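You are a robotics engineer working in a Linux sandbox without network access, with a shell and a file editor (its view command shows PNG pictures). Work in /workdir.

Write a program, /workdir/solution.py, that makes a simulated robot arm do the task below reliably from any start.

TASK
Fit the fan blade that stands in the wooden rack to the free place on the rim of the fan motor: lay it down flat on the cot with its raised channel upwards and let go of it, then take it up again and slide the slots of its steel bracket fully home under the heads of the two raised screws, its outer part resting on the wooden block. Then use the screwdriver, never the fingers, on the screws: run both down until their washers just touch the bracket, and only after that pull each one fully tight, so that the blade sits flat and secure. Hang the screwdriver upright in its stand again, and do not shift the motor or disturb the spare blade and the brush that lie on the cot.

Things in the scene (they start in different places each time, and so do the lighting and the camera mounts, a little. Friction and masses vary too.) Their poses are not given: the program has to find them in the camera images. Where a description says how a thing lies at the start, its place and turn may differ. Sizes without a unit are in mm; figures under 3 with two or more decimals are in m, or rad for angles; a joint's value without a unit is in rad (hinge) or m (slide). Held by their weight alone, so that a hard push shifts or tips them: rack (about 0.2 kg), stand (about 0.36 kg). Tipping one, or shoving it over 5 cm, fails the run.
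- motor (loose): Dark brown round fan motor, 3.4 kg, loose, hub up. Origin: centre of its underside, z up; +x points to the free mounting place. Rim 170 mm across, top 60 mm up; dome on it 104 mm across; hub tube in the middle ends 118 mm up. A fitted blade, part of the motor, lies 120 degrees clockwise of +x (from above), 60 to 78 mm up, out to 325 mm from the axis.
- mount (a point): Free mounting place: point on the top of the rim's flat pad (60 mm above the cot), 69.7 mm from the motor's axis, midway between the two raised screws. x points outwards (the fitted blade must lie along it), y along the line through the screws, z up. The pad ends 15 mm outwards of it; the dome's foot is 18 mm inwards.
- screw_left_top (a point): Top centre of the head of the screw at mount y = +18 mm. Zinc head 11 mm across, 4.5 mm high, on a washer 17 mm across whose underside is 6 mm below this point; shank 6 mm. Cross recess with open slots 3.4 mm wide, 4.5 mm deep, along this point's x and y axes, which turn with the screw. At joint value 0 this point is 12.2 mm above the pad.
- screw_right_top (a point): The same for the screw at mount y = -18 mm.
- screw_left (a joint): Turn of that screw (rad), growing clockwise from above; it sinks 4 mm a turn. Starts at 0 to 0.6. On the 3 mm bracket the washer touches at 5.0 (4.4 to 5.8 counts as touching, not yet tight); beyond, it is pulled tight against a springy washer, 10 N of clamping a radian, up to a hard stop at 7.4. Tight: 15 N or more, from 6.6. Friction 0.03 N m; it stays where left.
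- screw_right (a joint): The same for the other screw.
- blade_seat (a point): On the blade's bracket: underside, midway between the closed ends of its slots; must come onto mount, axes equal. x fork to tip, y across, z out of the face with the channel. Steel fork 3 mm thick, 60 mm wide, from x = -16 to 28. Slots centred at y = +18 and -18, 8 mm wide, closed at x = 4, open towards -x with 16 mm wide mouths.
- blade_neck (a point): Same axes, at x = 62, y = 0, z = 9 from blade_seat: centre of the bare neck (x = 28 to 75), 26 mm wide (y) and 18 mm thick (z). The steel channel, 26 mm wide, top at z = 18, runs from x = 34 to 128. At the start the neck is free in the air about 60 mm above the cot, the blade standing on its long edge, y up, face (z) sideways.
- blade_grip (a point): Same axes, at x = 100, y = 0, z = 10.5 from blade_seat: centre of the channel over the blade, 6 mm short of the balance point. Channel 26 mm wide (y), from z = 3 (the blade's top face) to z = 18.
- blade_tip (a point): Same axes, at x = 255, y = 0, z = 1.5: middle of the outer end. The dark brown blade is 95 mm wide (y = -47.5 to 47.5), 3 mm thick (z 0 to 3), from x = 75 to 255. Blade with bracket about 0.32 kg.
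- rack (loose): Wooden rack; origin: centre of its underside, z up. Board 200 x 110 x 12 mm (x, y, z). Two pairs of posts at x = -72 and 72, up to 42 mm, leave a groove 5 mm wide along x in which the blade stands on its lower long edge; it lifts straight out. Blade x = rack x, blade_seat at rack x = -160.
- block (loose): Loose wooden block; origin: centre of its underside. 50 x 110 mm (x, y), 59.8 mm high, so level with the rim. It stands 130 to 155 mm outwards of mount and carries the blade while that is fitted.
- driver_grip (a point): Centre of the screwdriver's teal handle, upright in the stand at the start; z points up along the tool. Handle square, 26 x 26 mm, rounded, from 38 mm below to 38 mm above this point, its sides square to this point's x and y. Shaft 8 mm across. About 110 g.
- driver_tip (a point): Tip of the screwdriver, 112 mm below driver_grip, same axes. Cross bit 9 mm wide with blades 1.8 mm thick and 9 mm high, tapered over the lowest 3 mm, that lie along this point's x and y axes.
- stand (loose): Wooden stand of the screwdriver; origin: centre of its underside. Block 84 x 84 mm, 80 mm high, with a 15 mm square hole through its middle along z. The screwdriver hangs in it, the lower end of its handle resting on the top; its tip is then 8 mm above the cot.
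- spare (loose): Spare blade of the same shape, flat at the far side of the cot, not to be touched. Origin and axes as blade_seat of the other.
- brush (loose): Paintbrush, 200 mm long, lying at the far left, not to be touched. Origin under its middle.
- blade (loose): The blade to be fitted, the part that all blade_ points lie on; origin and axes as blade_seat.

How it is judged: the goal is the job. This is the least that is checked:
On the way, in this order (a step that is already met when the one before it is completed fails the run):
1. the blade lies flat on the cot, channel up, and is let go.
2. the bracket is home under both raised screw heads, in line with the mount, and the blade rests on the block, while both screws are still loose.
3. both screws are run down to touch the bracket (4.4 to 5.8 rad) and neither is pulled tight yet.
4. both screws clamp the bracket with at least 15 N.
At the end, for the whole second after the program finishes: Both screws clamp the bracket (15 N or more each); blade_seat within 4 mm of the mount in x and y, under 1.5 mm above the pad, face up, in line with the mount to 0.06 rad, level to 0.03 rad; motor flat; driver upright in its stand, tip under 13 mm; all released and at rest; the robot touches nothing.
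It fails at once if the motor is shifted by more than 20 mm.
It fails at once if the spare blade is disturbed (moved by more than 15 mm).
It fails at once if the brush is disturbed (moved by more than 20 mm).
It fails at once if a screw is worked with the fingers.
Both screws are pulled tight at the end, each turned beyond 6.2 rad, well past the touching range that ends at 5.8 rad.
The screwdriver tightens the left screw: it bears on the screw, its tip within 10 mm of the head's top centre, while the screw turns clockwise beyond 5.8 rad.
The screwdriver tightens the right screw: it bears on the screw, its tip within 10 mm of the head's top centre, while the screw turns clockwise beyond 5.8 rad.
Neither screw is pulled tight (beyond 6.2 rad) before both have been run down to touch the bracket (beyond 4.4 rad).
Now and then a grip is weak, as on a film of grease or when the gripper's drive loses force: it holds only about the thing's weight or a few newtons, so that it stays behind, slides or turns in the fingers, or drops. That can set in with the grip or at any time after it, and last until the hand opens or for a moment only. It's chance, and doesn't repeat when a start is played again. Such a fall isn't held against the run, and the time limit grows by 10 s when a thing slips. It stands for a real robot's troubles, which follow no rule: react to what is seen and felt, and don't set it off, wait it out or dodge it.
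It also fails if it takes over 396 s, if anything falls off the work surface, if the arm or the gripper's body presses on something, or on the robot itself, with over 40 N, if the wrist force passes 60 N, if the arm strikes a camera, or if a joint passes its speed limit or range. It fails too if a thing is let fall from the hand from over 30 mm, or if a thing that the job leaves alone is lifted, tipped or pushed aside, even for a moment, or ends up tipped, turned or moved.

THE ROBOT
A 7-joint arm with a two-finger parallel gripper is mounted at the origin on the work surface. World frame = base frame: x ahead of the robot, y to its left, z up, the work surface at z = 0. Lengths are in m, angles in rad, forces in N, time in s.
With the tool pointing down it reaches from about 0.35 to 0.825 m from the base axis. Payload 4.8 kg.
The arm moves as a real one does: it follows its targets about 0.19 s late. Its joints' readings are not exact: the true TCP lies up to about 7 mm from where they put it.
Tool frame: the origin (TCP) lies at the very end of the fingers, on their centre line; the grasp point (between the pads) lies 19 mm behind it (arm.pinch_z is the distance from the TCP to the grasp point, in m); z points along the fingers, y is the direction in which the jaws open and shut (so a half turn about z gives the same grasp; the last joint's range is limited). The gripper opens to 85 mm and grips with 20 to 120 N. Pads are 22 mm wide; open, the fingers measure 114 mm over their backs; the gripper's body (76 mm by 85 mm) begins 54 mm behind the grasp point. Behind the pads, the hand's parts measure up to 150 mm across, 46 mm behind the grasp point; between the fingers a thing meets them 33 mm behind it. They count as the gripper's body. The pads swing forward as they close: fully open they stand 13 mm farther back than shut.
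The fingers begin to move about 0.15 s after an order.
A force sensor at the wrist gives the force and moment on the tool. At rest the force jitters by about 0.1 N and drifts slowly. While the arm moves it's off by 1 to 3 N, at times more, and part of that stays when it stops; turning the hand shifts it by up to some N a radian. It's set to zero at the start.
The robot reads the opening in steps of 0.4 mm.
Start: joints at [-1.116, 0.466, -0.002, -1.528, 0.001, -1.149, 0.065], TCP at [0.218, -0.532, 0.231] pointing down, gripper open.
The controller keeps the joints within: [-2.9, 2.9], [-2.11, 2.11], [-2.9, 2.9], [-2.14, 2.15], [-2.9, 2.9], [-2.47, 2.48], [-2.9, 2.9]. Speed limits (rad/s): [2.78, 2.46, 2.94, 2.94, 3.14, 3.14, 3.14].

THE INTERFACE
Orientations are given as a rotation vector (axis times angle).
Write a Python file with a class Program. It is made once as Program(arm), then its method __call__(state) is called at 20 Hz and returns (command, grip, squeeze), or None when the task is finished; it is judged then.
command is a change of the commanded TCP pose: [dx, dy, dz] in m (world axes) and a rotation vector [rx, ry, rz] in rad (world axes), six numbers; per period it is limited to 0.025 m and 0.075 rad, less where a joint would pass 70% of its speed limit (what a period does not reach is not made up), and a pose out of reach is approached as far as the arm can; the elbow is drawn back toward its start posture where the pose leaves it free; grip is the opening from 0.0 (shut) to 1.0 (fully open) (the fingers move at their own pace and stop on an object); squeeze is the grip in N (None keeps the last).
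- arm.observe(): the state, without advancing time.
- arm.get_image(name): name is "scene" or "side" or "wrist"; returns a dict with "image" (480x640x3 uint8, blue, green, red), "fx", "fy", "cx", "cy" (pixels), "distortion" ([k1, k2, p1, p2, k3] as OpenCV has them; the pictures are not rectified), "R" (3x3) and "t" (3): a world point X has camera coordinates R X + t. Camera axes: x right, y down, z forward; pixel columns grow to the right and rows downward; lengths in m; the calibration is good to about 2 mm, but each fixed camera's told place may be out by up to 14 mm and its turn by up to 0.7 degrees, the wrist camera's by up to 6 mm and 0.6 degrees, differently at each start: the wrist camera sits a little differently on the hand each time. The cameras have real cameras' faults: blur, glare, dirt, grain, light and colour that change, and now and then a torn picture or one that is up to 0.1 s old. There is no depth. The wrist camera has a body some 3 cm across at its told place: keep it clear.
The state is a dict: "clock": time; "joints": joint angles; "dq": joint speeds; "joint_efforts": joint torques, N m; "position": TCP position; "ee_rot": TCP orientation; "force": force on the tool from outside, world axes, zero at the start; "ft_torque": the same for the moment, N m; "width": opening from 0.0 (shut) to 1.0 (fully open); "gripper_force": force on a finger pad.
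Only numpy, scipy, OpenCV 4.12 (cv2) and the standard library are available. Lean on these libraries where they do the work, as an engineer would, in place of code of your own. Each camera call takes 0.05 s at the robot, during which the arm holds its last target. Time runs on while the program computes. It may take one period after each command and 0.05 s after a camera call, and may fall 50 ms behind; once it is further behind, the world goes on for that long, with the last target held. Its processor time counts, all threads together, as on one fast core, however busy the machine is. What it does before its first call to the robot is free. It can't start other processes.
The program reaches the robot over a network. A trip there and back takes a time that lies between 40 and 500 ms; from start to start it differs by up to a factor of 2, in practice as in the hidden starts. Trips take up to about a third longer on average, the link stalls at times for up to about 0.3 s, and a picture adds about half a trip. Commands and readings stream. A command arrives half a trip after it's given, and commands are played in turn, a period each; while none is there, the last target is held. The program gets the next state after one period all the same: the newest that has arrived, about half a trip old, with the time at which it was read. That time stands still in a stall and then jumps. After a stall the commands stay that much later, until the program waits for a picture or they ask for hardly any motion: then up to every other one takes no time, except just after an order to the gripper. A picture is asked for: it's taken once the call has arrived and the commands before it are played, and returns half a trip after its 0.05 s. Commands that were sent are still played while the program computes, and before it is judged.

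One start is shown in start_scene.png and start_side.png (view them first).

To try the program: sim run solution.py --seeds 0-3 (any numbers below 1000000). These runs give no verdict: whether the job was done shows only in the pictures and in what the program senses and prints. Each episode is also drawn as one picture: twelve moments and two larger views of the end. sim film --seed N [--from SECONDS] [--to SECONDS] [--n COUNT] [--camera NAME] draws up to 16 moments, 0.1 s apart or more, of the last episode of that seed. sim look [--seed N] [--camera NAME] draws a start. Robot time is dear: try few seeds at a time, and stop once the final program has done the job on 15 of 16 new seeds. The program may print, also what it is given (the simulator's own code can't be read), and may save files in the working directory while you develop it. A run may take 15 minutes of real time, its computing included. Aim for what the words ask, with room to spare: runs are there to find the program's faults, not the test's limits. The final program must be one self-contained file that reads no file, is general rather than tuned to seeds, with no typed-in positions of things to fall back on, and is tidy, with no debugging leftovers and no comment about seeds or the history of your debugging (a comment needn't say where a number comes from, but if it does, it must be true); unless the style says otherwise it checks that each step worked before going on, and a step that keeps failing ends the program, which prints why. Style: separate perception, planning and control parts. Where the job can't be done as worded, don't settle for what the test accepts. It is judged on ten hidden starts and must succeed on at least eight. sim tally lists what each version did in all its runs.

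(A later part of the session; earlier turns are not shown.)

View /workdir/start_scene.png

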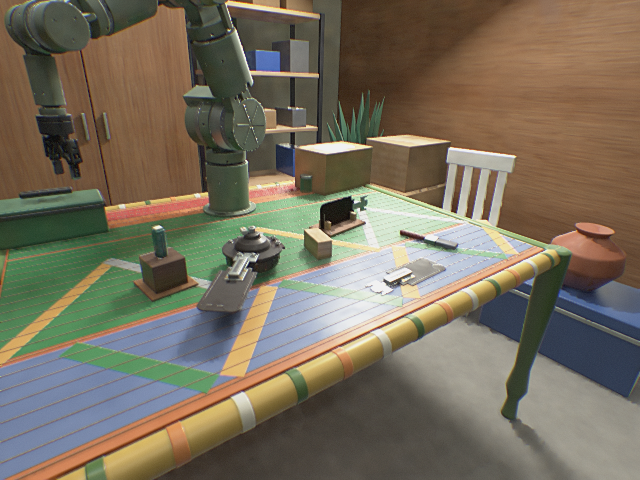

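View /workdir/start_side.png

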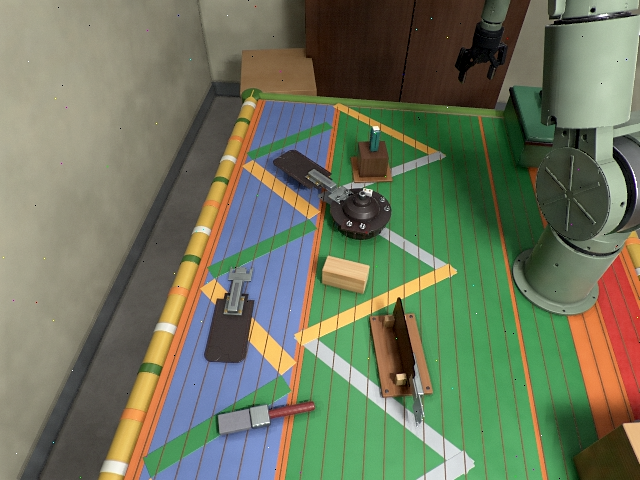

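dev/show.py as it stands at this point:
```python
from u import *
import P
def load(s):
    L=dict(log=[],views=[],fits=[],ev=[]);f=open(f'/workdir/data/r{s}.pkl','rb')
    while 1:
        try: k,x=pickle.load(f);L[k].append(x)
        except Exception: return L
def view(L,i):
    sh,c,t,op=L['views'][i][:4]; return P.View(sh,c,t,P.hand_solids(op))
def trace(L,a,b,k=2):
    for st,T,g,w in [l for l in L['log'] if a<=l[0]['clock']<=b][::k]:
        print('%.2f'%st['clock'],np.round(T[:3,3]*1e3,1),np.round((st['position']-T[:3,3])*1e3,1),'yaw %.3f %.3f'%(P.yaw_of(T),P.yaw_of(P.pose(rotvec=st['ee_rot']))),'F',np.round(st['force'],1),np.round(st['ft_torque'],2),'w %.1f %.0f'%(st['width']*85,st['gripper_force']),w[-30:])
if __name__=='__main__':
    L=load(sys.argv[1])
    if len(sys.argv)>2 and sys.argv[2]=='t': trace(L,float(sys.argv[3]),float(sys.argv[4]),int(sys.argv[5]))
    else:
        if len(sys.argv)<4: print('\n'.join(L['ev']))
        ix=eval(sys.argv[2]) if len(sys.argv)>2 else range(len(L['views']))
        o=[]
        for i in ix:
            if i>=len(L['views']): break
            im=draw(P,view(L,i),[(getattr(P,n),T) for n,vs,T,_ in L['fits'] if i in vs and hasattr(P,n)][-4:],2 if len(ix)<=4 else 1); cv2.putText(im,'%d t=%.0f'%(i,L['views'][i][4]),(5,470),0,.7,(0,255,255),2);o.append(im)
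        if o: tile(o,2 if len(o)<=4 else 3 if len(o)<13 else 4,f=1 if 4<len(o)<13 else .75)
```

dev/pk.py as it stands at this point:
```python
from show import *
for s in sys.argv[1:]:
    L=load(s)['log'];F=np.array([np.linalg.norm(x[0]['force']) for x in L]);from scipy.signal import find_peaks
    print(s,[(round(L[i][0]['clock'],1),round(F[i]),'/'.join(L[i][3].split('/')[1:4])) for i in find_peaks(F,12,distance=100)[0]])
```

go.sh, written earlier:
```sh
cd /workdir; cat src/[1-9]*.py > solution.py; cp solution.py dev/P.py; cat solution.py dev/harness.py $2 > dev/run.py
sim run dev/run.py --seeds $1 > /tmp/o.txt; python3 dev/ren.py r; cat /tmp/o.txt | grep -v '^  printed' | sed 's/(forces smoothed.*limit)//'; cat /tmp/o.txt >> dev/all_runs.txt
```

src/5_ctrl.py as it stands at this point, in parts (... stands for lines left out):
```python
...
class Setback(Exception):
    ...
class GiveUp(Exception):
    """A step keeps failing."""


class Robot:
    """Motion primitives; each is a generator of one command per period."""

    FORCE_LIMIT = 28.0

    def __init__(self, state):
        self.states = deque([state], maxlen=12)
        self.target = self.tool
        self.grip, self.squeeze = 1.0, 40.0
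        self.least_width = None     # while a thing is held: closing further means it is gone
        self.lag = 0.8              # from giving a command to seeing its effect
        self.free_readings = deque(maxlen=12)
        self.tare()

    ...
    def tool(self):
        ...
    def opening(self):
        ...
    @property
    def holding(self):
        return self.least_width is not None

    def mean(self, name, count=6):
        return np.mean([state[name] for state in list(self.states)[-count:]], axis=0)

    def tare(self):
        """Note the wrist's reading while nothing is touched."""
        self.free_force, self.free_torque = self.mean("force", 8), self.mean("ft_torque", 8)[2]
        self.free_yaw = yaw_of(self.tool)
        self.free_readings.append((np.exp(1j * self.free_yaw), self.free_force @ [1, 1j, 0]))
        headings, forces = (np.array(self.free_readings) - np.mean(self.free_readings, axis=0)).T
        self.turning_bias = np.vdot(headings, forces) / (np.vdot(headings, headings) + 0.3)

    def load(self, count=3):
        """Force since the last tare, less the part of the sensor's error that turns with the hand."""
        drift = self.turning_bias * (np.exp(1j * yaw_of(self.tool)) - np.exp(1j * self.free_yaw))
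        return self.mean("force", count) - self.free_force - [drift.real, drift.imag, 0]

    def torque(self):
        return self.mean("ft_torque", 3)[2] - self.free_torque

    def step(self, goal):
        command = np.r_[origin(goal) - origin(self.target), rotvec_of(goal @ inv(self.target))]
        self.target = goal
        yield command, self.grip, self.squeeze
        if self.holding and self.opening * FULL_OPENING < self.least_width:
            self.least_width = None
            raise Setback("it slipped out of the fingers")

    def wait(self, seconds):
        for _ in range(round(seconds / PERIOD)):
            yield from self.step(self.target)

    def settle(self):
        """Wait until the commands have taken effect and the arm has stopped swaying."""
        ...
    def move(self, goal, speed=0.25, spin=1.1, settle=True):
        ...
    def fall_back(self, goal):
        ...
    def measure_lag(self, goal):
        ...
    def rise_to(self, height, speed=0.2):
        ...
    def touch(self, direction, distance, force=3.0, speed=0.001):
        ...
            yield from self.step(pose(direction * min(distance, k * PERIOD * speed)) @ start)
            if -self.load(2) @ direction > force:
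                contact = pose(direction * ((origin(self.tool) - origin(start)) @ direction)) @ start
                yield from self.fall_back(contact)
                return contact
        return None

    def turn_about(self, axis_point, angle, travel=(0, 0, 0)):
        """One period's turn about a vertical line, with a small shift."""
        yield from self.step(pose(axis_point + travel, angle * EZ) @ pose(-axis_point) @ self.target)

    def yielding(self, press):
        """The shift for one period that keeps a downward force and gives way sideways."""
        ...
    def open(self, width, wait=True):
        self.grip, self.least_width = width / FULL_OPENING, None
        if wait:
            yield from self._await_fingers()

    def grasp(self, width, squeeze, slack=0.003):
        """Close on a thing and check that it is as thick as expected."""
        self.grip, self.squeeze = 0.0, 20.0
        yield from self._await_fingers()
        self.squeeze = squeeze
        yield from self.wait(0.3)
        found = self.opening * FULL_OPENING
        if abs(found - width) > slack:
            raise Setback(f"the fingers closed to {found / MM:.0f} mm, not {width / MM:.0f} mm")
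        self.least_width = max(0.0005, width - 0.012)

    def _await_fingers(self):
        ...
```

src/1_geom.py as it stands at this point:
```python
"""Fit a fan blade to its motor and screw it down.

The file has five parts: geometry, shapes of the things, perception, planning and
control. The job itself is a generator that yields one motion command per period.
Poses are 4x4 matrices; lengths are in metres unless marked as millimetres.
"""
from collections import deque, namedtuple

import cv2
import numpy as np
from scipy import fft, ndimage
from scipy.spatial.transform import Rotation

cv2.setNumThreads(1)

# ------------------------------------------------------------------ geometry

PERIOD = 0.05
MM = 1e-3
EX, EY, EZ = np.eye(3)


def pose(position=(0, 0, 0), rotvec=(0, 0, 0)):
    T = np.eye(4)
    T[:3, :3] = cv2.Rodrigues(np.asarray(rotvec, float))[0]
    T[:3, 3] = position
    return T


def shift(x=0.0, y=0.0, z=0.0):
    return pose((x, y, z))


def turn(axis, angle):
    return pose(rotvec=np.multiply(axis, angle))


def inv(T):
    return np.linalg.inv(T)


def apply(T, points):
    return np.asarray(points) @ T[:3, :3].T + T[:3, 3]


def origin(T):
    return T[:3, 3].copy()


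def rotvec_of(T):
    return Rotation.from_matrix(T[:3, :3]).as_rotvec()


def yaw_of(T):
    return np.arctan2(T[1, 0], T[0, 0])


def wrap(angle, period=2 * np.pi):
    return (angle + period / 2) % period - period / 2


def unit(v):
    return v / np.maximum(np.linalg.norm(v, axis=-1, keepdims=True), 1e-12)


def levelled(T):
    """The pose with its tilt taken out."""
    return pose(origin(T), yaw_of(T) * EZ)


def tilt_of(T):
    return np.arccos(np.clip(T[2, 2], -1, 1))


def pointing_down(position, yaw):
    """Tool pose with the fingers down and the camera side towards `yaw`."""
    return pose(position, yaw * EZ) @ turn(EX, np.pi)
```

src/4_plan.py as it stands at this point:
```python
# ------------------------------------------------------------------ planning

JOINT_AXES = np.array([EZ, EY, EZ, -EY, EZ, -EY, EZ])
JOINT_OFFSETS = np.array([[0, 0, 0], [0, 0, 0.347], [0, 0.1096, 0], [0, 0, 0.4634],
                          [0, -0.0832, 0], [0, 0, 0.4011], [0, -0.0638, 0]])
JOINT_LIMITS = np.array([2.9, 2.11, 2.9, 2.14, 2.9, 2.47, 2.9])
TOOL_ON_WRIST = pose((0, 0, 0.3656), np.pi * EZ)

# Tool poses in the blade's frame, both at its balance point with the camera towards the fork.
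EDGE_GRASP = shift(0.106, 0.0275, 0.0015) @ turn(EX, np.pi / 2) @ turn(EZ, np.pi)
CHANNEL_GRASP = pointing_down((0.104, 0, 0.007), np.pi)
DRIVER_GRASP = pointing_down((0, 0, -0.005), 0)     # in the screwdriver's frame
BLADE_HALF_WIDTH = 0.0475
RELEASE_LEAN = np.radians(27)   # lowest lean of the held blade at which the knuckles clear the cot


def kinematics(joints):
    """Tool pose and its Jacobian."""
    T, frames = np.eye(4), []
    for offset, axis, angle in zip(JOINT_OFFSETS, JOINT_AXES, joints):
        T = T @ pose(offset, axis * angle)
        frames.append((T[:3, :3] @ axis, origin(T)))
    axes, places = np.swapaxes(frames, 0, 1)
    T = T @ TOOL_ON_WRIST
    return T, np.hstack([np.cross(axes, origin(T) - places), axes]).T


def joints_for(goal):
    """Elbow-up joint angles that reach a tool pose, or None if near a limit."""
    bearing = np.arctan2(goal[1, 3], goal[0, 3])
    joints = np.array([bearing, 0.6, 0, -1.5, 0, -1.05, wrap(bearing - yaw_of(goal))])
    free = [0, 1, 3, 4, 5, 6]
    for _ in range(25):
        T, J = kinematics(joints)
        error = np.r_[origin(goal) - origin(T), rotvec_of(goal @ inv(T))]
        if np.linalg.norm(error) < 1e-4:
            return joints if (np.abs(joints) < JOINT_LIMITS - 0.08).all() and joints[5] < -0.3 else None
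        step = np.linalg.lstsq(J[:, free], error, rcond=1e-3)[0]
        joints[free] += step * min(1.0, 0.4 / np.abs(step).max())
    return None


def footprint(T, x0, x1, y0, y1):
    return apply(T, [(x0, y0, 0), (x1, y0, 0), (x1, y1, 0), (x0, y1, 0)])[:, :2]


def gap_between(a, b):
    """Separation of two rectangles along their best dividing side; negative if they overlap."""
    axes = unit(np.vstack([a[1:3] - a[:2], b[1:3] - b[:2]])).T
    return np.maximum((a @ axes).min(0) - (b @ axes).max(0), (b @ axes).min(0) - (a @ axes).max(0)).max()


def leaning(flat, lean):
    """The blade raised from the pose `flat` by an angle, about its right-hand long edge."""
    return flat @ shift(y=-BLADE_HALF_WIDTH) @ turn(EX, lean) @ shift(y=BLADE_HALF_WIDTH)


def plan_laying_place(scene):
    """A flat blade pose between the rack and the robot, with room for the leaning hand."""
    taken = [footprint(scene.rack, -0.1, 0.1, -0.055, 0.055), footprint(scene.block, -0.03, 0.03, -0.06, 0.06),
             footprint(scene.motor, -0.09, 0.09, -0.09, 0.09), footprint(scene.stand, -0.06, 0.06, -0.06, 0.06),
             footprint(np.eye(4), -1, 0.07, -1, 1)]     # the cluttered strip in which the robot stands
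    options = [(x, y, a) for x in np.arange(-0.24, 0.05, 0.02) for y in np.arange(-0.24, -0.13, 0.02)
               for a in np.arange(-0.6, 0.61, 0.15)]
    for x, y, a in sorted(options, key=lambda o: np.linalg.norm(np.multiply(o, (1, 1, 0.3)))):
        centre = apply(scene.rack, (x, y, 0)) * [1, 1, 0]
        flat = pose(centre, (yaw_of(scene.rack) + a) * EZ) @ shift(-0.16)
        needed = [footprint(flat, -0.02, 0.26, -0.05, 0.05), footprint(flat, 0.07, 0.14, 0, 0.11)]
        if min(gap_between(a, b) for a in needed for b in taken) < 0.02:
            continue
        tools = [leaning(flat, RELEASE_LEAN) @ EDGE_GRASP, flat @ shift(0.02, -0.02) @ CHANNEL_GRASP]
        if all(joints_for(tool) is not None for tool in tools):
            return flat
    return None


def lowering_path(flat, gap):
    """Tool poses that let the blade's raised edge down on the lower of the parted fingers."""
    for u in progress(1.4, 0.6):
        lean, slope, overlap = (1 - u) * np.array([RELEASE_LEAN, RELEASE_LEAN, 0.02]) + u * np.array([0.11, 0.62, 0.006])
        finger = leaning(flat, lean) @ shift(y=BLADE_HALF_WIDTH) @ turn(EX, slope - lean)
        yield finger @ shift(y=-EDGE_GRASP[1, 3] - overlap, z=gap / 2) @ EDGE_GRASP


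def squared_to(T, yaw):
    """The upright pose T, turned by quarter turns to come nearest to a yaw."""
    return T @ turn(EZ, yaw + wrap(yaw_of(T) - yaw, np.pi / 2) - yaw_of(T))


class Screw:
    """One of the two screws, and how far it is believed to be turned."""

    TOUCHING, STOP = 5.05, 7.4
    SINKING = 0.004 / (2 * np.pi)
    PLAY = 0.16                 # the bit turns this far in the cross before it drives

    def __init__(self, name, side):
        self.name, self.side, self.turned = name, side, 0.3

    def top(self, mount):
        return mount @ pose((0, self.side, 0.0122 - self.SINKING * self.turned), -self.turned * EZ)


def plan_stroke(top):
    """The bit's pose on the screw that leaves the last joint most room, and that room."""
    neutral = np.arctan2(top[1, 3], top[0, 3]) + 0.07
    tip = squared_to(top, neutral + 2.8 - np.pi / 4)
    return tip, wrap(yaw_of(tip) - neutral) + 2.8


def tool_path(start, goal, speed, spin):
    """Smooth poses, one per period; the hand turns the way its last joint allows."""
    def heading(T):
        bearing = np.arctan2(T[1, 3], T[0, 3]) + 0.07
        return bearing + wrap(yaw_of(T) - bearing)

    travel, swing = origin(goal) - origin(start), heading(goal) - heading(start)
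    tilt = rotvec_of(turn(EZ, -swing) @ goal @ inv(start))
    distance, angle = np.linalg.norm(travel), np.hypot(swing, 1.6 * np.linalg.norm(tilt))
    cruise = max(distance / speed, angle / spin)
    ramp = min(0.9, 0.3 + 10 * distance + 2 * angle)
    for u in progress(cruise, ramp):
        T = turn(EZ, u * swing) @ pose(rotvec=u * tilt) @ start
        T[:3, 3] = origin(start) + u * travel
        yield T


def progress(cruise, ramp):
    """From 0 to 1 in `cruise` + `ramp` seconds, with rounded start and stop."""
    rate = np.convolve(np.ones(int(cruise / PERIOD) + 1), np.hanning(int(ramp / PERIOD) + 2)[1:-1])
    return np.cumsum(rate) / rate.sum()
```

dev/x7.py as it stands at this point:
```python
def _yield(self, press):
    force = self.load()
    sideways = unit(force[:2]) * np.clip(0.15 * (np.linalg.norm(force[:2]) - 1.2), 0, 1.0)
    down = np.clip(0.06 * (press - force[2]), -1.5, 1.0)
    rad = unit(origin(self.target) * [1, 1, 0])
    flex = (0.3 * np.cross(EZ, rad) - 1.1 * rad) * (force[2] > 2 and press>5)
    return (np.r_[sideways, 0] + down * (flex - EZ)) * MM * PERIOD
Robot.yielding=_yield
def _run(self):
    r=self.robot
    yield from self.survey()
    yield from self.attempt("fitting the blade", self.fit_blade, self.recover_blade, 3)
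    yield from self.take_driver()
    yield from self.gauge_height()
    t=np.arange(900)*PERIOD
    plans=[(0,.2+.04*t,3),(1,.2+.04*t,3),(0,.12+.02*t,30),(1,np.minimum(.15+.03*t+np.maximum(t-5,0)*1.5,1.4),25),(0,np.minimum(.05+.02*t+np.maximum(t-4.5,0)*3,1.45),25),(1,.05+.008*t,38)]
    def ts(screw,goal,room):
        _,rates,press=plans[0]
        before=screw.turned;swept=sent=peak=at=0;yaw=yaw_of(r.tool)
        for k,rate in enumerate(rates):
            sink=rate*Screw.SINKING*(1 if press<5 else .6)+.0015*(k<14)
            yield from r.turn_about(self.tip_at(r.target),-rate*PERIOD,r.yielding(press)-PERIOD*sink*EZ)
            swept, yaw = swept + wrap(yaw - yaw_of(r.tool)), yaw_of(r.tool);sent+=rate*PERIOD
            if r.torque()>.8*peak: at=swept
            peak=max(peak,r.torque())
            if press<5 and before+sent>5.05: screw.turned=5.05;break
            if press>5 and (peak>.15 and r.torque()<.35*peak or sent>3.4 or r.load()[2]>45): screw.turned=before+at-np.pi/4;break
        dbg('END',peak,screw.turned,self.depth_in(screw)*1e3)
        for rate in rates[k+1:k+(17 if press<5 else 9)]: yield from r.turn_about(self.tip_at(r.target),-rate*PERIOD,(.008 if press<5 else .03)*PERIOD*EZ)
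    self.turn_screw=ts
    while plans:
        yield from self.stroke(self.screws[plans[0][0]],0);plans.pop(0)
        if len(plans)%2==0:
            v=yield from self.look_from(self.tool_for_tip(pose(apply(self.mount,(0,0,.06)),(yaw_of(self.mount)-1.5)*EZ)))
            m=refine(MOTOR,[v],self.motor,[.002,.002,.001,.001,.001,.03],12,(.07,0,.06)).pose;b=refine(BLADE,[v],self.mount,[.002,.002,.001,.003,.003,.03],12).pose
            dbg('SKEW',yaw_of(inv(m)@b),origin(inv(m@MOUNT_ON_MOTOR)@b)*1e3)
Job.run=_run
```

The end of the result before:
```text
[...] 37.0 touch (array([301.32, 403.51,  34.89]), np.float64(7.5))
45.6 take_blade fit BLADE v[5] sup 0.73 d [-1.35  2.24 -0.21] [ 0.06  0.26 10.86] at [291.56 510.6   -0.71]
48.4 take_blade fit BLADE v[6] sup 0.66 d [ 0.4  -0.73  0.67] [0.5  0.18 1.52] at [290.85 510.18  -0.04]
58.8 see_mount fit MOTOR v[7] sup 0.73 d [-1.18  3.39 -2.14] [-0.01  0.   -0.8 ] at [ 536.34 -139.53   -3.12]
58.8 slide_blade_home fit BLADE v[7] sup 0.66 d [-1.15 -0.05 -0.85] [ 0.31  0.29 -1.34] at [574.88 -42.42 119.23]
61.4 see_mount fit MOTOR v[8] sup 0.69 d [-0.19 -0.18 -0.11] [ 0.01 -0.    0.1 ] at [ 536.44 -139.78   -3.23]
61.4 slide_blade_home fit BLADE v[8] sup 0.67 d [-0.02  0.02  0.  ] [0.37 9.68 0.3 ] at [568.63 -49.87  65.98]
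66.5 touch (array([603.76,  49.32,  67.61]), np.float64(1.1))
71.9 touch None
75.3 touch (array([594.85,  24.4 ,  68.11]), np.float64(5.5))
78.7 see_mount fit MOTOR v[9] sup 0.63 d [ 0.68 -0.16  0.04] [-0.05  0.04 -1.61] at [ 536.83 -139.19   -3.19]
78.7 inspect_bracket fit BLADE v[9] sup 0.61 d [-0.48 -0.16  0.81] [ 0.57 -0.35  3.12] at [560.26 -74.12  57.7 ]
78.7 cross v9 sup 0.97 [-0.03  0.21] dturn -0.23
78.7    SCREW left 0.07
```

```bash
cd /workdir/dev; python3 show.py 2 t 49.6 54 2;  python3 show.py c0 t 240.5 244.5 3
```

```text
49.63 [295.6 406.4  17.2] [ 0.6 -0.  14.5] yaw 1.614 1.613 F [-0.5  0.4 -0.1] [-0.01  0.    0.02] w 43.8 0 fit_blade/take_blade/move/step
49.73 [295.5 406.4  13.5] [ 0.8 -0.  18.3] yaw 1.614 1.613 F [-0.4  0.6 -0.2] [-0.01  0.   -0.01] w 43.8 0 fit_blade/take_blade/move/step
49.83 [295.5 406.3  10.2] [ 0.8  0.1 21.7] yaw 1.614 1.613 F [-0.4  0.4 -0. ] [-0. -0.  0.] w 43.8 0 fit_blade/take_blade/move/step
49.87 [295.4 406.3   8. ] [ 0.8  0.1 23.8] yaw 1.614 1.613 F [-0.4  0.7 -0. ] [-0.   -0.01  0.01] w 43.8 0 fit_blade/take_blade/move/step
49.97 [295.4 406.3   7.1] [ 0.3 -0.2 23.5] yaw 1.614 1.613 F [-0.5 -0.1  0.2] [-0.01 -0.    0.  ] w 43.8 0 fit_blade/take_blade/move/step
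50.14 [295.4 406.3   7. ] [ 0.8  0.5 18.7] yaw 1.614 1.614 F [-0.1  0.4 -0.4] [ 0.    0.01 -0.  ] w 43.8 0 fit_blade/take_blade/move/step
50.24 [295.4 406.3   7. ] [ 0.9  0.7 14.9] yaw 1.614 1.614 F [-0.1 -0.1  0.2] [-0.    0.01  0.  ] w 43.8 0 ke_blade/move/settle/wait/step
50.29 [295.4 406.3   7. ] [ 1.   0.8 13. ] yaw 1.614 1.614 F [-0.8  0.4  0.4] [-0.01  0.    0.  ] w 43.8 0 ke_blade/move/settle/wait/step
50.42 [295.4 406.3   7. ] [1.2 1.2 8.5] yaw 1.614 1.614 F [-0.8  0.4  0.1] [-0. -0.  0.] w 43.8 0 ke_blade/move/settle/wait/step
50.55 [295.4 406.3   7. ] [1.4 1.6 4.7] yaw 1.614 1.614 F [-0.8  0.4 -0.1] [-0. -0.  0.] w 43.8 0 ke_blade/move/settle/wait/step
50.64 [295.4 406.3   7. ] [1.4 1.7 2.8] yaw 1.614 1.614 F [-0.4  0.1 -0.1] [-0.    0.01 -0.  ] w 43.8 0 ke_blade/move/settle/wait/step
50.67 [295.4 406.3   7. ] [1.4 1.7 2.3] yaw 1.614 1.614 F [-0.5 -0.2 -0.5] [-0.    0.01 -0.  ] w 43.8 0 ke_blade/move/settle/wait/step
50.84 [295.4 406.3   7. ] [1.3 1.5 1.5] yaw 1.614 1.615 F [-0.3  0.4 -0.3] [-0.01  0.01 -0.  ] w 43.8 0 ke_blade/move/settle/wait/step
50.92 [295.4 406.3   7. ] [0.7 0.6 1.2] yaw 1.614 1.614 F [-0.2  0.2 -0. ] [ 0.   -0.    0.01] w 43.8 0 ke_blade/move/settle/wait/step
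51.02 [295.4 406.3   7. ] [0.4 0.  1.1] yaw 1.614 1.614 F [-0.8  0.3  0.2] [-0.01 -0.    0.02] w 43.8 0 ke_blade/move/settle/wait/step
51.10 [295.4 406.3   7. ] [ 0.3 -0.1  1.1] yaw 1.614 1.614 F [-0.5  0.4  0.3] [-0.    0.    0.01] w 43.8 0 ke_blade/move/settle/wait/step
51.23 [295.4 406.3   7. ] [ 0.3 -0.2  1.2] yaw 1.614 1.614 F [-0.4  0.7  0.4] [-0.    0.01  0.01] w 43.8 0 grasp/_await_fingers/wait/step
51.29 [295.4 406.3   7. ] [ 0.2 -0.3  1. ] yaw 1.614 1.614 F [-0.6  0.5  0.2] [-0.    0.    0.02] w 43.8 0 grasp/_await_fingers/wait/step
51.39 [295.4 406.3   7. ] [ 0.  -0.6  0.7] yaw 1.614 1.614 F [-0.4  0.6  0. ] [-0.01  0.    0.01] w 43.8 0 grasp/_await_fingers/wait/step
51.52 [295.4 406.3   7. ] [-0.2 -1.   0.3] yaw 1.614 1.614 F [-0.3  0.4  0.1] [-0.    0.    0.01] w 43.8 0 grasp/_await_fingers/wait/step
51.64 [295.4 406.3   7. ] [-0.3 -1.1  0.3] yaw 1.614 1.614 F [-0.9  0.4  0.2] [-0.01  0.01  0.  ] w 43.8 0 grasp/_await_fingers/wait/step
51.72 [295.4 406.3   7. ] [-0.3 -1.1  0.3] yaw 1.614 1.614 F [-0.4  0.3  0.1] [-0.01  0.01  0.01] w 43.8 0 grasp/_await_fingers/wait/step
51.85 [295.4 406.3   7. ] [-0.3 -1.2  0.3] yaw 1.614 1.614 F [-0.4  0.4 -0.2] [0.   0.   0.01] w 43.8 0 grasp/_await_fingers/wait/step
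51.95 [295.4 406.3   7. ] [-0.4 -1.3  0.4] yaw 1.614 1.614 F [-0.5  0.5 -0.1] [0.   0.01 0.  ] w 41.7 0 grasp/_await_fingers/wait/step
52.05 [295.4 406.3   7. ] [-0.4 -1.3  0.4] yaw 1.614 1.614 F [-0.4  0.6 -0. ] [-0.   -0.01  0.01] w 26.9 0 grasp/_await_fingers/wait/step
52.13 [295.4 406.3   7. ] [-0.4 -1.4  0.5] yaw 1.614 1.614 F [-1.7  1.7 13.8] [ 0.23  0.31 -0.02] w 25.2 23 grasp/_await_fingers/wait/step
52.25 [295.4 406.3   7. ] [-0.4 -1.4  0.5] yaw 1.614 1.614 F [0.3 2.5 6.4] [ 0.35 -0.13  0.  ] w 25.2 23 grasp/_await_fingers/wait/step
52.34 [295.4 406.3   7. ] [-0.5 -1.5  0.5] yaw 1.614 1.614 F [0.2 2.7 7.6] [ 0.41 -0.1   0.01] w 25.2 23 ade/take_blade/grasp/wait/step
52.44 [295.4 406.3   7. ] [-0.5 -1.5  0.5] yaw 1.614 1.615 F [ 0.3  5.5 19. ] [ 0.89 -0.14 -0.01] w 25.2 24 ade/take_blade/grasp/wait/step
52.54 [295.4 406.3   7. ] [-0.5 -1.7  0.5] yaw 1.614 1.615 F [ 0.7  4.1 14. ] [ 0.67 -0.18 -0.  ] w 25.2 23 ade/take_blade/grasp/wait/step
52.65 [295.4 406.3   7.1] [-0.6 -1.8  0.4] yaw 1.614 1.614 F [0.6 3.  9.7] [ 0.49 -0.19  0.  ] w 25.2 23 e/take_blade/rise_to/move/step
52.72 [295.4 406.3   8.2] [-0.6 -1.8 -0.7] yaw 1.614 1.614 F [0.5 2.8 9. ] [ 0.45 -0.19  0.02] w 25.2 23 e/take_blade/rise_to/move/step
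52.82 [295.4 406.3  11.4] [-0.5 -1.8 -3.9] yaw 1.614 1.615 F [-7.1  3.6 53. ] [ 0.64  1.32 -0.  ] w 23.7 69 e/take_blade/rise_to/move/step
52.94 [295.4 406.3  17.9] [ -0.6  -1.8 -10.3] yaw 1.614 1.615 F [-2.   6.  39.5] [1.04 0.35 0.  ] w 23.7 68 e/take_blade/rise_to/move/step
53.05 [295.4 406.3  28.2] [ -0.6  -1.8 -20.6] yaw 1.614 1.615 F [-0.   7.4 34.7] [ 1.34 -0.05 -0.01] w 23.7 67 e/take_blade/rise_to/move/step
53.14 [295.4 406.3  42.2] [ -0.6  -1.9 -34.6] yaw 1.614 1.615 F [ 1.1  8.1 31.9] [ 1.43 -0.31 -0.01] w 23.7 67 e/take_blade/rise_to/move/step
53.23 [295.4 406.3  58.5] [ -0.6  -1.9 -50.9] yaw 1.614 1.615 F [ 0.9  7.5 29.4] [ 1.34 -0.27 -0.  ] w 23.7 67 e/take_blade/rise_to/move/step
53.31 [295.4 406.3  74.7] [ -0.6  -2.  -67.1] yaw 1.614 1.615 F [ 1.   6.8 26.9] [ 1.23 -0.24  0.01] w 23.7 67 e/take_blade/rise_to/move/step
53.42 [295.4 406.3  88.7] [ -0.7  -2.1 -81.1] yaw 1.614 1.615 F [ 0.5  6.  22.2] [ 1.05 -0.12  0.01] w 23.7 68 e/take_blade/rise_to/move/step
53.52 [295.4 406.3  99.1] [ -1.3  -3.3 -91.3] yaw 1.614 1.614 F [-0.1  1.1 -2.3] [ 0.15 -0.1   0.  ] w 23.7 69 e/take_blade/rise_to/move/step
53.62 [295.4 406.3 105.6] [ -3.4  -6.5 -94.9] yaw 1.614 1.614 F [-1.5  0.8 -3.9] [-0.03  0.04  0.01] w 23.7 69 e/take_blade/rise_to/move/step
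53.73 [295.4 406.3 108.8] [ -3.2  -5.8 -88.6] yaw 1.614 1.615 F [ 0.2  0.2 -4.2] [-0.   -0.01  0.01] w 23.7 69 e/take_blade/rise_to/move/step
53.83 [295.4 406.3 109.8] [ -1.8  -2.5 -72.3] yaw 1.614 1.614 F [-0.4  1.1 -3.4] [ 0.03 -0.02  0.01] w 23.7 69 e/take_blade/rise_to/move/step
53.90 [295.4 406.3 110. ] [ -1.2  -0.6 -60. ] yaw 1.614 1.613 F [ 0.1  0.4 -2.9] [ 0.02 -0.02  0.01] w 23.7 69 e/take_blade/rise_to/move/step
240.50 [ 470.4 -350.3  115.4] [-0.2 -0.   1. ] yaw -0.118 -0.118 F [-1.4 -0.2 -1. ] [0.   0.05 0.  ] w 25.2 70 hang_driver/_t/touch/step
240.64 [ 470.4 -350.3  115.3] [-0.3  0.   0.8] yaw -0.118 -0.118 F [-1.5 -0.1 -0.8] [-0.01  0.04  0.  ] w 25.2 70 hang_driver/_t/touch/step
240.81 [ 470.4 -350.3  115.1] [ 0.1 -0.2  1. ] yaw -0.118 -0.118 F [-1.3 -0.  -0.8] [0.   0.03 0.01] w 25.2 70 hang_driver/_t/touch/step
240.95 [ 470.4 -350.3  115. ] [ 0.1 -0.2  1.1] yaw -0.118 -0.118 F [-1.4 -0.1 -0.8] [0.   0.05 0.01] w 25.2 70 hang_driver/_t/touch/step
241.06 [ 470.4 -350.3  114.8] [ 0.1 -0.2  1.3] yaw -0.118 -0.118 F [-1.4 -0.2 -0.9] [-0.02  0.05  0.01] w 25.2 70 hang_driver/_t/touch/step
241.22 [ 470.4 -350.3  114.7] [ 0.1 -0.2  1.4] yaw -0.118 -0.118 F [-1.6 -0.2 -0.9] [-0.    0.04  0.02] w 25.2 70 hang_driver/_t/touch/step
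241.22 [ 470.4 -350.3  114.5] [ 0.1 -0.2  1.6] yaw -0.118 -0.118 F [-1.6 -0.2 -0.9] [-0.    0.04  0.02] w 25.2 70 hang_driver/_t/touch/step
241.51 [ 470.4 -350.3  114.4] [ 0.5 -0.5  1.7] yaw -0.118 -0.118 F [-1.5 -0.2 -1.1] [-0.01  0.04  0.01] w 25.2 70 hang_driver/_t/touch/step
241.70 [ 470.4 -350.3  114.2] [ 0.3 -0.3  1.2] yaw -0.118 -0.118 F [-1.4  0.  -1. ] [0.   0.05 0.03] w 25.2 70 hang_driver/_t/touch/step
241.82 [ 470.4 -350.3  114.1] [ 0.2 -0.3  1.2] yaw -0.118 -0.118 F [-1.1 -0.3 -0.8] [0.   0.07 0.01] w 25.2 70 hang_driver/_t/touch/step
242.02 [ 470.4 -350.3  113.9] [ 0.2 -0.3  1.4] yaw -0.118 -0.118 F [-1.5 -0.  -1. ] [-0.    0.08  0.01] w 25.2 70 hang_driver/_t/touch/step
242.16 [ 470.4 -350.3  113.8] [ 0.6 -0.6  1.5] yaw -0.118 -0.118 F [-1.5 -0.1 -0.9] [-0.    0.06  0.02] w 25.2 70 hang_driver/_t/touch/step
242.25 [ 470.4 -350.3  113.6] [ 0.6 -0.6  1.7] yaw -0.118 -0.118 F [-1.6  0.2 -1. ] [-0.    0.05  0.02] w 25.2 70 hang_driver/_t/touch/step
242.45 [ 470.4 -350.3  113.5] [ 0.6 -0.6  1.8] yaw -0.118 -0.118 F [-1.7 -0.1 -1.2] [-0.    0.05  0.02] w 25.2 70 hang_driver/_t/touch/step
242.61 [ 470.4 -350.3  114.8] [-0.  -0.1 -0. ] yaw -0.118 -0.118 F [-3.2  2.3 16.2] [0.62 0.47 0.01] w 25.2 72 driver/_t/touch/fall_back/step
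242.72 [ 470.4 -350.3  114.8] [-0.  -0.1 -0. ] yaw -0.118 -0.118 F [-3.6  2.9 20. ] [0.76 0.54 0.02] w 25.2 72 /open/_await_fingers/wait/step
242.91 [ 470.4 -350.3  114.8] [-0.  -0.1 -0. ] yaw -0.118 -0.118 F [-3.4  3.1 20.1] [0.76 0.54 0.01] w 25.2 72 /open/_await_fingers/wait/step
243.03 [ 470.4 -350.3  114.8] [-0.  -0.1 -0. ] yaw -0.118 -0.118 F [-3.6  3.2 20.2] [0.77 0.52 0.02] w 25.2 72 /open/_await_fingers/wait/step
243.16 [ 470.4 -350.3  114.8] [-0.  -0.1 -0. ] yaw -0.118 -0.118 F [-3.4  3.1 20.1] [0.76 0.53 0.01] w 25.2 72 /open/_await_fingers/wait/step
243.30 [ 470.4 -350.3  114.8] [-0.1 -0.1 -0.1] yaw -0.118 -0.118 F [-1.6 -0.1 -0. ] [-0.    0.05  0.01] w 37.0 0 /open/_await_fingers/wait/step
243.49 [ 470.4 -350.3  114.8] [-0.1 -0.1 -0.1] yaw -0.118 -0.118 F [-1.4 -0.   0.2] [-0.01  0.07  0.01] w 65.4 0 /open/_await_fingers/wait/step
243.65 [ 470.4 -350.3  114.8] [-0.1 -0.1 -0.1] yaw -0.118 -0.118 F [-1.5  0.1  0.2] [0.   0.06 0.01] w 84.8 0 /open/_await_fingers/wait/step
243.74 [ 470.4 -350.3  114.8] [-0.1 -0.1 -0.1] yaw -0.118 -0.118 F [-1.6 -0.1  0.2] [-0.01  0.04  0.01] w 85.2 0 /open/_await_fingers/wait/step
243.94 [ 470.4 -350.3  115.4] [-0.2 -0.5 -0.7] yaw -0.118 -0.117 F [-1.6 -0.1  0.2] [0.   0.05 0.01] w 85.2 0 ang_driver/look_from/move/step
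244.10 [ 470.4 -350.3  120.2] [-0.3 -0.5 -5.5] yaw -0.118 -0.117 F [-1.6 -0.1  0.1] [-0.    0.06  0.01] w 85.2 0 ang_driver/look_from/move/step
244.25 [ 470.4 -350.3  133.6] [ -0.2  -0.5 -18.9] yaw -0.118 -0.117 F [-1.4 -0.   0.1] [-0.01  0.05  0.01] w 85.2 0 ang_driver/look_from/move/step
244.39 [ 470.4 -350.3  154.8] [ -0.2  -0.5 -40. ] yaw -0.118 -0.117 F [-1.5 -0.1  0.2] [0.   0.06 0.  ] w 85.2 0 ang_driver/look_from/move/step
```

```bash
cd /workdir && python3 - <<'E'
import re
def sub(f,a,b):
    s=open(f).read();assert s.count(a)==1,(f,a,s.count(a));open(f,'w').write(s.replace(a,b))
def cut(f,a,b,new):
    s=open(f).read();i=s.index(a);j=s.index(b,i);open(f,'w').write(s[:i]+new+s[j:])
open('dev/ed.py','w').write('''def sub(f,a,b):
    s=open(f).read();assert s.count(a)==1,(f,a,s.count(a));open(f,'w').write(s.replace(a,b))
def cut(f,a,b,new):
    s=open(f).read();i=s.index(a);j=s.index(b,i);open(f,'w').write(s[:i]+new+s[j:])
G,S,V,PL,C,J=['/workdir/src/'+n for n in ('1_geom.py','2_shapes.py','3_percep.py','4_plan.py','5_ctrl.py','6_job.py')]
''')
C='src/5_ctrl.py';J='src/6_job.py';PL='src/4_plan.py'
cut(C,"        self.grip, self.squeeze = 1.0, 40.0","        self.tare()",'''        self.grip, self.squeeze = 1.0, self.GENTLE
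        self.squeezes = deque([self.squeeze], maxlen=40)    # as commanded in the last two seconds
        self.least_width = None     # while a thing is held: closing further means it is gone
        self.lag = 0.8              # from giving a command to seeing its effect
''')
sub(C,"    FORCE_LIMIT = 28.0\n","    FORCE_LIMIT = 28.0\n    GENTLE = 20.0\n")
cut(C,"    def tare(self):","    def wait(self",'''    def tare(self):
        """Note the wrist's readings while nothing is touched."""
        self.free_force, self.free_moment = self.mean("force", 8), self.mean("ft_torque", 8)

    def load(self, count=3):
        return self.mean("force", count) - self.free_force

    def moment(self):
        return self.mean("ft_torque", 3) - self.free_moment

    def step(self, goal):
        command = np.r_[origin(goal) - origin(self.target), rotvec_of(goal @ inv(self.target))]
        self.target = goal
        # A sudden harder squeeze would swing the pads forward and press the thing into its support.
        self.squeezes.append(min(self.squeeze, 1.06 * self.squeezes[-1]))
        yield command, self.grip, self.squeezes[-1]
        if self.holding and self.opening * FULL_OPENING < self.least_width:
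            self.least_width = None
            raise Setback("it slipped out of the fingers")

''')
cut(C,"    def turn_about(","    def open(",'''    def swivel(self, point, spin, rock, velocity):
        """One period of turning clockwise about a moving point while leaning away from the base."""
        rotation = rock * np.cross(EZ, outwards(point)) - spin * EZ
        yield from self.step(pose(point + PERIOD * velocity, PERIOD * rotation) @ pose(-point) @ self.target)

    def pressing_direction(self):
        """Where to move the target so that the bending arm presses straight down."""
        away = outwards(origin(self.target))
        return 0.3 * np.cross(EZ, away) - 1.1 * away - EZ

    def yielding(self, press):
        """The velocity that keeps a downward force on the bit and gives way sideways."""
        sideways = np.cross(EZ, self.moment()) / self.SENSOR_TO_BIT     # truer than the force reading
        velocity = unit(sideways) * np.clip(0.18 * (np.linalg.norm(sideways) - 0.4), 0, 1.0)
        force = self.load()[2]
        down = self.pressing_direction() if force > 2 and press > 5 else -EZ
        return (velocity + np.clip(0.06 * (press - force), -1.5, 1.0) * down) * MM

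''')
sub(C,"    GENTLE = 20.0\n","    GENTLE = 20.0\n    SENSOR_TO_BIT = 0.24\n")
sub(C,'''0.0, 20.0
        yield from self._await_fingers()
        self.squeeze = squeeze
        yield from self.wait(0.3)
''','''0.0, self.GENTLE
        yield from self._await_fingers()
''')
sub(C,"        self.least_width = max(0.0005, width - 0.012)","        self.squeeze, self.least_width = squeeze, max(0.0005, width - 0.012)")
sub('src/1_geom.py',"def levelled(T):",'''def outwards(point):
    """The level direction from the robot's base to a point."""
    return unit(np.multiply(point, (1, 1, 0)))


def levelled(T):''')
sub(PL,"neutral + 2.8 - np.pi / 4)\n    return tip, wrap(yaw_of(tip) - neutral) + 2.8","neutral + 2.7 - np.pi / 4)\n    return tip, wrap(yaw_of(tip) - neutral) + 2.55")
E
cat > dev/x7.py <<'E'
def seat_bit(self, screw, tip):
    robot = self.robot
    for dx, dy in ((0, 0), (1, 0), (-1, 0), (0, 1), (0, -1)):
        aim = shift(z=0.004) @ tip @ shift(1.2 * MM * dx, 1.2 * MM * dy)
        p=origin(aim)
        yield from robot.move(pose(p,-.03*np.cross(EZ,outwards(p)))@pose(-p)@self.tool_for_tip(aim), 0.03, settle=False)
        for _ in range(140):
            error = (self.tip_at(robot.tool) - origin(aim)) * [1, 1, 0]
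            trim = -0.5 * error * (np.linalg.norm(error) < 1.1 * MM)
            yield from robot.swivel(self.tip_at(robot.target),0,.005,trim - 0.0018 * EZ)
            if self.depth_in(screw) > 0.0022:
                dbg('SEATED', robot.load(),error*1e3)
                return
            if robot.load()[2] > 7:
                dbg('MISS', self.depth_in(screw) * 1e3, robot.load(), error * 1e3)
                break
    raise Setback("no")
Job.seat_bit=seat_bit
def _run(self):
    r=self.robot
    yield from self.survey()
    yield from self.attempt("fitting the blade", self.fit_blade, self.recover_blade, 3)
    for _ in range(2):
        try: yield from self.take_driver();break
        except Setback: yield from r.open(FULL_OPENING)
    yield from self.gauge_height()
    t=np.arange(900)*PERIOD;run=.2+.04*t
    plans=[(0,run,3),(0,run,3),(1,run,3),(1,run,3),(0,.12+.02*t,30),(1,np.minimum(.15+.03*t+np.maximum(t-5,0)*1.5,1.4),25),(0,np.minimum(.05+.02*t+np.maximum(t-4.5,0)*3,1.45),25),(1,.05+.008*t,36)]
    def ts(screw,goal,room):
        _,rates,press=plans[0]
        before=screw.turned;swept=sent=peak=at=0;yaw=yaw_of(r.tool)
        for k,rate in enumerate(rates):
            sink=rate*Screw.SINKING*(1 if press<5 else .6)+.0015*(k<12)
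            yield from r.swivel(self.tip_at(r.target),rate,.002,r.yielding(press)-sink*EZ)
            swept, yaw = swept + wrap(yaw - yaw_of(r.tool)), yaw_of(r.tool);sent+=rate*PERIOD;tq=r.moment()[2]
            if tq>.8*peak: at=swept
            peak=max(peak,tq)
            if press<5:
                screw.turned=before+max(0,swept-.26)
                if before+sent-.26+.3*rate>5.05 or sent+.85*rate>room: screw.turned=before+sent-.26+.3*rate;break
            if press>5 and (peak>.15 and tq<.35*peak or sent>3.2 or r.load()[2]>45): screw.turned=before+at-np.pi/4;break
        dbg('END',peak,screw.turned,self.depth_in(screw)*1e3)
        for i,rate in enumerate(rates[k+1:k+(17 if press<5 else 11)]): yield from r.swivel(self.tip_at(r.target),rate,.004,.008*EZ if press<5 else -.02*r.pressing_direction() if i<3 else .02*EZ)
    self.turn_screw=ts
    while plans:
        sc=self.screws[plans[0][0]]
        if plans[0][2]>5 or sc.turned<4.8: yield from self.stroke(sc,0)
        plans.pop(0)
        if len(plans)%2==0:
            v=yield from self.look_from(self.tool_for_tip(pose(apply(self.mount,(0,0,.06)),(yaw_of(self.mount)-1.5)*EZ)))
            m=refine(MOTOR,[v],self.motor,[.002,.002,.001,.001,.001,.03],12,(.07,0,.06)).pose;b=refine(BLADE,[v],self.mount,[.002,.002,.001,.003,.003,.03],12).pose
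            dbg('SKEW',yaw_of(inv(m)@b),origin(inv(m@MOUNT_ON_MOTOR)@b)*1e3)
Job.run=_run
E
bash dev/go.sh 1-2 dev/x7.py; cd dev; for s in 1 2; do python3 show.py $s 'range(0)' | awk '$1>90' | grep -v held; done; python3 pk.py 1 2
```

```text
seed 1: ran (283.07 s, 6.42 s of it while the program computed)
  peaks : {'wrist_N': 35.55, 'joint_speed': 0.45}
    /workdir/data/tmp_819147589731.pkl
    lag 0.63
seed 2: ran (306.66 s, 5.99 s of it while the program computed)
  peaks : {'wrist_N': 36.08, 'joint_speed': 0.45}
    /workdir/data/tmp_819031176551.pkl
    lag 0.79
seed 1 drawn, picture: /workdir/pics/film_42_1.png
seed 2 drawn, picture: /workdir/pics/film_42_2.png
2 run
100.8 touch (array([574.01,  16.46, 169.14]), np.float64(6.1))
100.8 GAUGE -0.1453365209463514
104.6 cross v13 sup 0.95 [0.17 0.12] dturn 0.00
104.6    SCREW left 0.10
111.0 SEATED [-0.08 -0.03  0.07] [-0.01 -0.03 -0.  ]
120.0 END 0.04803675436498412 3.4220504591506384 4.584873181082111
122.6 cross v14 sup 0.95 [0.34 0.52] dturn -0.16
122.6    SCREW left 3.26
127.5 cross v15 sup 0.96 [-0.37 -0.39] dturn -0.03
127.5    SCREW left 3.23
133.9 SEATED [ 0.1  -0.   -0.25] [-0.02 -0.05 -0.  ]
140.0 END 0.05121753491566336 5.056400918301277 4.58992010035604
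142.5 cross v16 sup 0.95 [0.24 0.55] dturn -0.16
142.5    SCREW left 4.89
145.9 _run fit MOTOR v[17] sup 0.66 d [-0.77  0.1  -0.16] [ 0.1  -0.01  2.88] at [568.32 -68.48  -3.47]
145.9 _run fit BLADE v[17] sup 0.71 d [-0.05  1.25  1.1 ] [ 0.17 -2.23 -1.6 ] at [571.4    1.87  57.81]
145.9 SKEW -0.004477072015238938 [0.73 0.95 1.26]
149.7 cross v18 sup 0.95 [ 0.17 -0.51] dturn -0.03
149.7    SCREW right 0.56
156.1 SEATED [-0.21  0.37  0.07] [-0.08 -0.04 -0.  ]
166.8 END 0.06377460021434397 4.9406993877991505 4.4774763908422
169.4 cross v19 sup 0.93 [-0.59  0.64] dturn -0.16
169.4    SCREW right 4.78
174.4 cross v20 sup 0.94 [-0.34 -0.26] dturn 0.00
174.4    SCREW right 4.78
181.1 SEATED [-0.15  0.03  0.01] [-0.05 -0.04 -0.  ]
183.0 END 0.031073197607699728 5.063974770424682 4.462742546032364
185.6 cross v21 sup 0.97 [-0.41  0.18] dturn -0.16
185.6    SCREW right 4.90
188.7 _run fit MOTOR v[22] sup 0.65 d [-0.71 -0.81 -0.24] [ 0.11 -0.04  7.72] at [568.08 -68.42  -3.55]
188.7 _run fit BLADE v[22] sup 0.70 d [0.12 0.45 0.99] [ 0.25 -2.06 -3.45] at [571.04   2.05  57.7 ]
188.7 SKEW -0.011170591394591383 [0.85 0.73 1.23]
191.6 cross v23 sup 0.96 [ 0.15 -0.65] dturn 0.00
191.6    SCREW left 4.89
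198.0 SEATED [ 0.38  0.3  -0.06] [-0.01 -0.05 -0.  ]
209.1 END 0.2773979005576129 6.40518505190017 5.607927185272351
211.4 cross v24 sup 0.94 [0.4  0.54] dturn -0.00
211.4    SCREW left 6.41
215.6 cross v25 sup 0.93 [-0.29  0.07] dturn 0.03
215.6    SCREW right 4.93
222.1 SEATED [0.1  0.05 0.14] [-0.03 -0.05 -0.  ]
228.8 END 0.22640437307397449 6.5299471496042765 5.788405140103231
231.1 cross v26 sup 0.94 [ 0.29 -0.09] dturn 0.07
231.1    SCREW right 6.60
235.9 _run fit MOTOR v[27] sup 0.64 d [-0.6  -0.41 -0.09] [ 0.1  -0.01  8.16] at [568.23 -68.42  -3.39]
235.9 _run fit BLADE v[27] sup 0.71 d [0.3  0.9  1.25] [ 0.19 -2.58 -3.54] at [571.15   2.11  57.97]
235.9 SKEW -0.011693627008893922 [0.9  0.75 1.34]
238.9 cross v28 sup 0.95 [-0.26 -0.56] dturn -0.00
238.9    SCREW left 6.41
245.3 SEATED [-0.    0.42  0.46] [-0.01  0.   -0.  ]
251.1 END 0.29784542143029485 6.556275987036782 5.5098609935443355
253.3 cross v29 sup 0.96 [0.01 0.47] dturn 0.03
253.3    SCREW left 6.59
258.2 cross v30 sup 0.92 [ 0.75 -0.13] dturn 0.00
258.2    SCREW right 6.60
264.9 SEATED [-2.04  0.94  1.03] [-0.14 -0.   -0.  ]
274.8 END 0.3004147951697944 6.598419453526338 5.507502982608478
277.1 cross v31 sup 0.97 [-0.75  0.14] dturn 0.00
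277.1    SCREW right 6.60
281.1 _run fit MOTOR v[32] sup 0.64 d [-0.74 -0.37 -0.47] [ 0.1  -0.08  8.71] at [567.93 -68.64  -3.78]
281.1 _run fit BLADE v[32] sup 0.71 d [0.05 0.8  1.01] [ 0.15 -2.16 -3.76] at [570.99   1.77  57.72]
281.1 SKEW -0.012468638914765582 [0.8  0.56 1.48]
107.2 touch (array([567.18, -58.75, 168.49]), np.float64(9.2))
107.2 GAUGE -3.2196099386375687
111.0 cross v13 sup 0.96 [ 1.22 -0.21] dturn -0.00
111.0    SCREW left 0.07
117.8 SEATED [-0.38 -0.08  0.6 ] [-0.03 -0.02 -0.  ]
126.6 END 0.039045202360603944 3.2759255356757446 4.4655137763694865
129.2 cross v14 sup 0.96 [-0.38  1.55] dturn -0.16
129.2    SCREW left 3.11
134.4 cross v15 sup 0.97 [ 0.48 -1.42] dturn 0.00
134.4    SCREW left 3.11
141.5 SEATED [ 0.13 -0.19 -0.05] [-0.   -0.05 -0.  ]
147.9 END 0.03821165246856839 5.0580009183012775 4.515968721905628
150.4 cross v16 sup 0.94 [-1.67  0.8 ] dturn -0.13
150.4    SCREW left 4.93
153.9 _run fit MOTOR v[17] sup 0.59 d [-2.1  -1.82  1.3 ] [-0.06  0.04  2.11] at [ 538.04 -140.56   -4.75]
153.9 _run fit BLADE v[17] sup 0.73 d [0.17 0.15 1.19] [-0.07 -2.66 -2.65] at [560.39 -72.18  55.22]
153.9 SKEW -0.0047630309727877 [ 2.27  1.82 -0.1 ]
157.3 cross v18 sup 0.94 [ 1.57 -0.53] dturn -0.00
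157.3    SCREW right 0.07
164.1 SEATED [-0.17 -0.09  0.08] [-0.02 -0.04 -0.  ]
173.0 END 0.04244314301416038 3.304125535675745 4.562905114786686
175.6 cross v19 sup 0.96 [-0.35  1.22] dturn -0.16
175.6    SCREW right 3.14
180.7 cross v20 sup 0.96 [ 0.49 -1.29] dturn 0.00
180.7    SCREW right 3.14
187.5 SEATED [1.5  3.68 0.85] [-0.02  0.   -0.  ]
193.8 END 0.05006386736107452 5.063000918301277 2.92993714609098
196.3 cross v21 sup 0.95 [-1.56  0.71] dturn -0.10
196.3    SCREW right 4.96
199.8 _run fit MOTOR v[22] sup 0.59 d [-2.23 -1.87  1.38] [-0.07  0.07  1.38] at [ 538.2  -140.58   -4.67]
199.8 _run fit BLADE v[22] sup 0.71 d [0.09 0.32 1.16] [-0.13 -2.52 -3.06] at [560.36 -72.09  55.19]
199.8 SKEW -0.004443034212129695 [ 2.31  2.08 -0.21]
204.0 cross v23 sup 0.93 [ 1.8  -0.24] dturn -0.03
204.0    SCREW left 4.89
210.9 MISS 1.95192300581018 [-3.21  1.42  7.52] [ 0.09 -0.1  -0.  ]
211.6 SEATED [-5.34  2.23 19.29] [ 1.45 -0.84 -0.  ]
224.6 END 0.04212214267661669 4.923136204033887 4.228594463043411
226.9 cross v24 sup 0.93 [-0.14 -0.8 ] dturn -0.00
226.9    SCREW left 4.92
231.7 cross v25 sup 0.93 [1.58 0.19] dturn -0.00
231.7    SCREW right 4.96
238.5 MISS 2.001847475119334 [-2.27  1.65  7.55] [ 0.11 -0.1  -0.  ]
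239.2 SEATED [-4.31  2.42 18.56] [ 1.44 -0.93 -0.  ]
246.0 END 0.08340942489014139 6.31744384112542 1.4964679927316413
248.3 cross v26 sup 0.69 [-3.18  0.94] dturn -0.29
248.3    SCREW right 6.02
251.9 _run fit MOTOR v[27] sup 0.59 d [-2.24 -1.56  1.35] [-0.03  0.07 13.06] at [ 537.97 -140.39   -4.7 ]
251.9 _run fit BLADE v[27] sup 0.72 d [0.22 1.46 1.25] [-0.17 -2.6  -9.34] at [559.4  -71.48  55.28]
251.9 SKEW -0.02239541310976236 [ 2.49  2.07 -0.09]
256.3 cross v28 sup 0.95 [0.75 0.07] dturn -0.03
256.3    SCREW left 4.89
263.1 MISS 1.952234794597496 [-2.96  1.21  7.33] [ 0.1 -0.1 -0. ]
264.0 SEATED [-5.65  2.31 22.  ] [ 1.53 -0.85 -0.  ]
270.6 END 0.08427510724635606 5.125768747758293 2.426791965964653
272.9 cross v29 sup 0.95 [-1.58 -0.36] dturn -0.69
272.9    SCREW left 4.44
277.4 cross v30 sup 0.96 [ 1.96 -0.02] dturn 0.03
277.4    SCREW right 6.06
280.9 MISS -2.0594880663051955 [0.63 0.32 7.41] [-3.31 -0.04 -0.  ]
285.6 MISS 1.5771070813449806 [-0.86  0.67  7.15] [ 0.13 -0.12 -0.  ]
286.4 SEATED [-3.22  1.55 18.96] [ 0.67  2.13 -0.  ]
299.0 END 0.2775482759220876 6.3811670365728395 2.727200597189144
301.3 cross v31 sup 0.91 [-3.17  1.01] dturn -0.00
301.3    SCREW right 6.38
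304.4 _run fit MOTOR v[32] sup 0.59 d [-1.98 -2.93  1.52] [-0.05  0.08 32.08] at [ 537.29 -139.92   -4.52]
304.4 _run fit BLADE v[32] sup 0.72 d [0.14 1.55 1.07] [-0.17 -2.13 10.58] at [557.23 -70.83  55.1 ]
304.4 SKEW -0.0214998132786353 [ 2.23  2.17 -0.44]
1 [(49.8, 19, 'fit_blade/take_blade/rise_to'), (203.9, 30, 'ts/swivel/step'), (209.0, 32, 'ts/swivel/step'), (229.2, 30, 'ts/swivel/step'), (251.4, 28, 'ts/swivel/step'), (267.9, 20, 'ts/swivel/step'), (274.4, 36, 'ts/swivel/step')]
2 [(53.1, 21, 'fit_blade/take_blade/rise_to'), (188.8, 17, 'ts/swivel/step'), (211.6, 19, 'ts/swivel/step'), (216.7, 18, 'ts/swivel/step'), (222.8, 32, 'ts/swivel/step'), (239.2, 18, 'seat_bit/swivel/step'), (245.0, 13, 'ts/swivel/step'), (264.0, 22, 'ts/swivel/step'), (270.2, 19, 'ts/swivel/step'), (286.4, 19, 'ts/swivel/step'), (297.9, 36, 'ts/swivel/step')]
```

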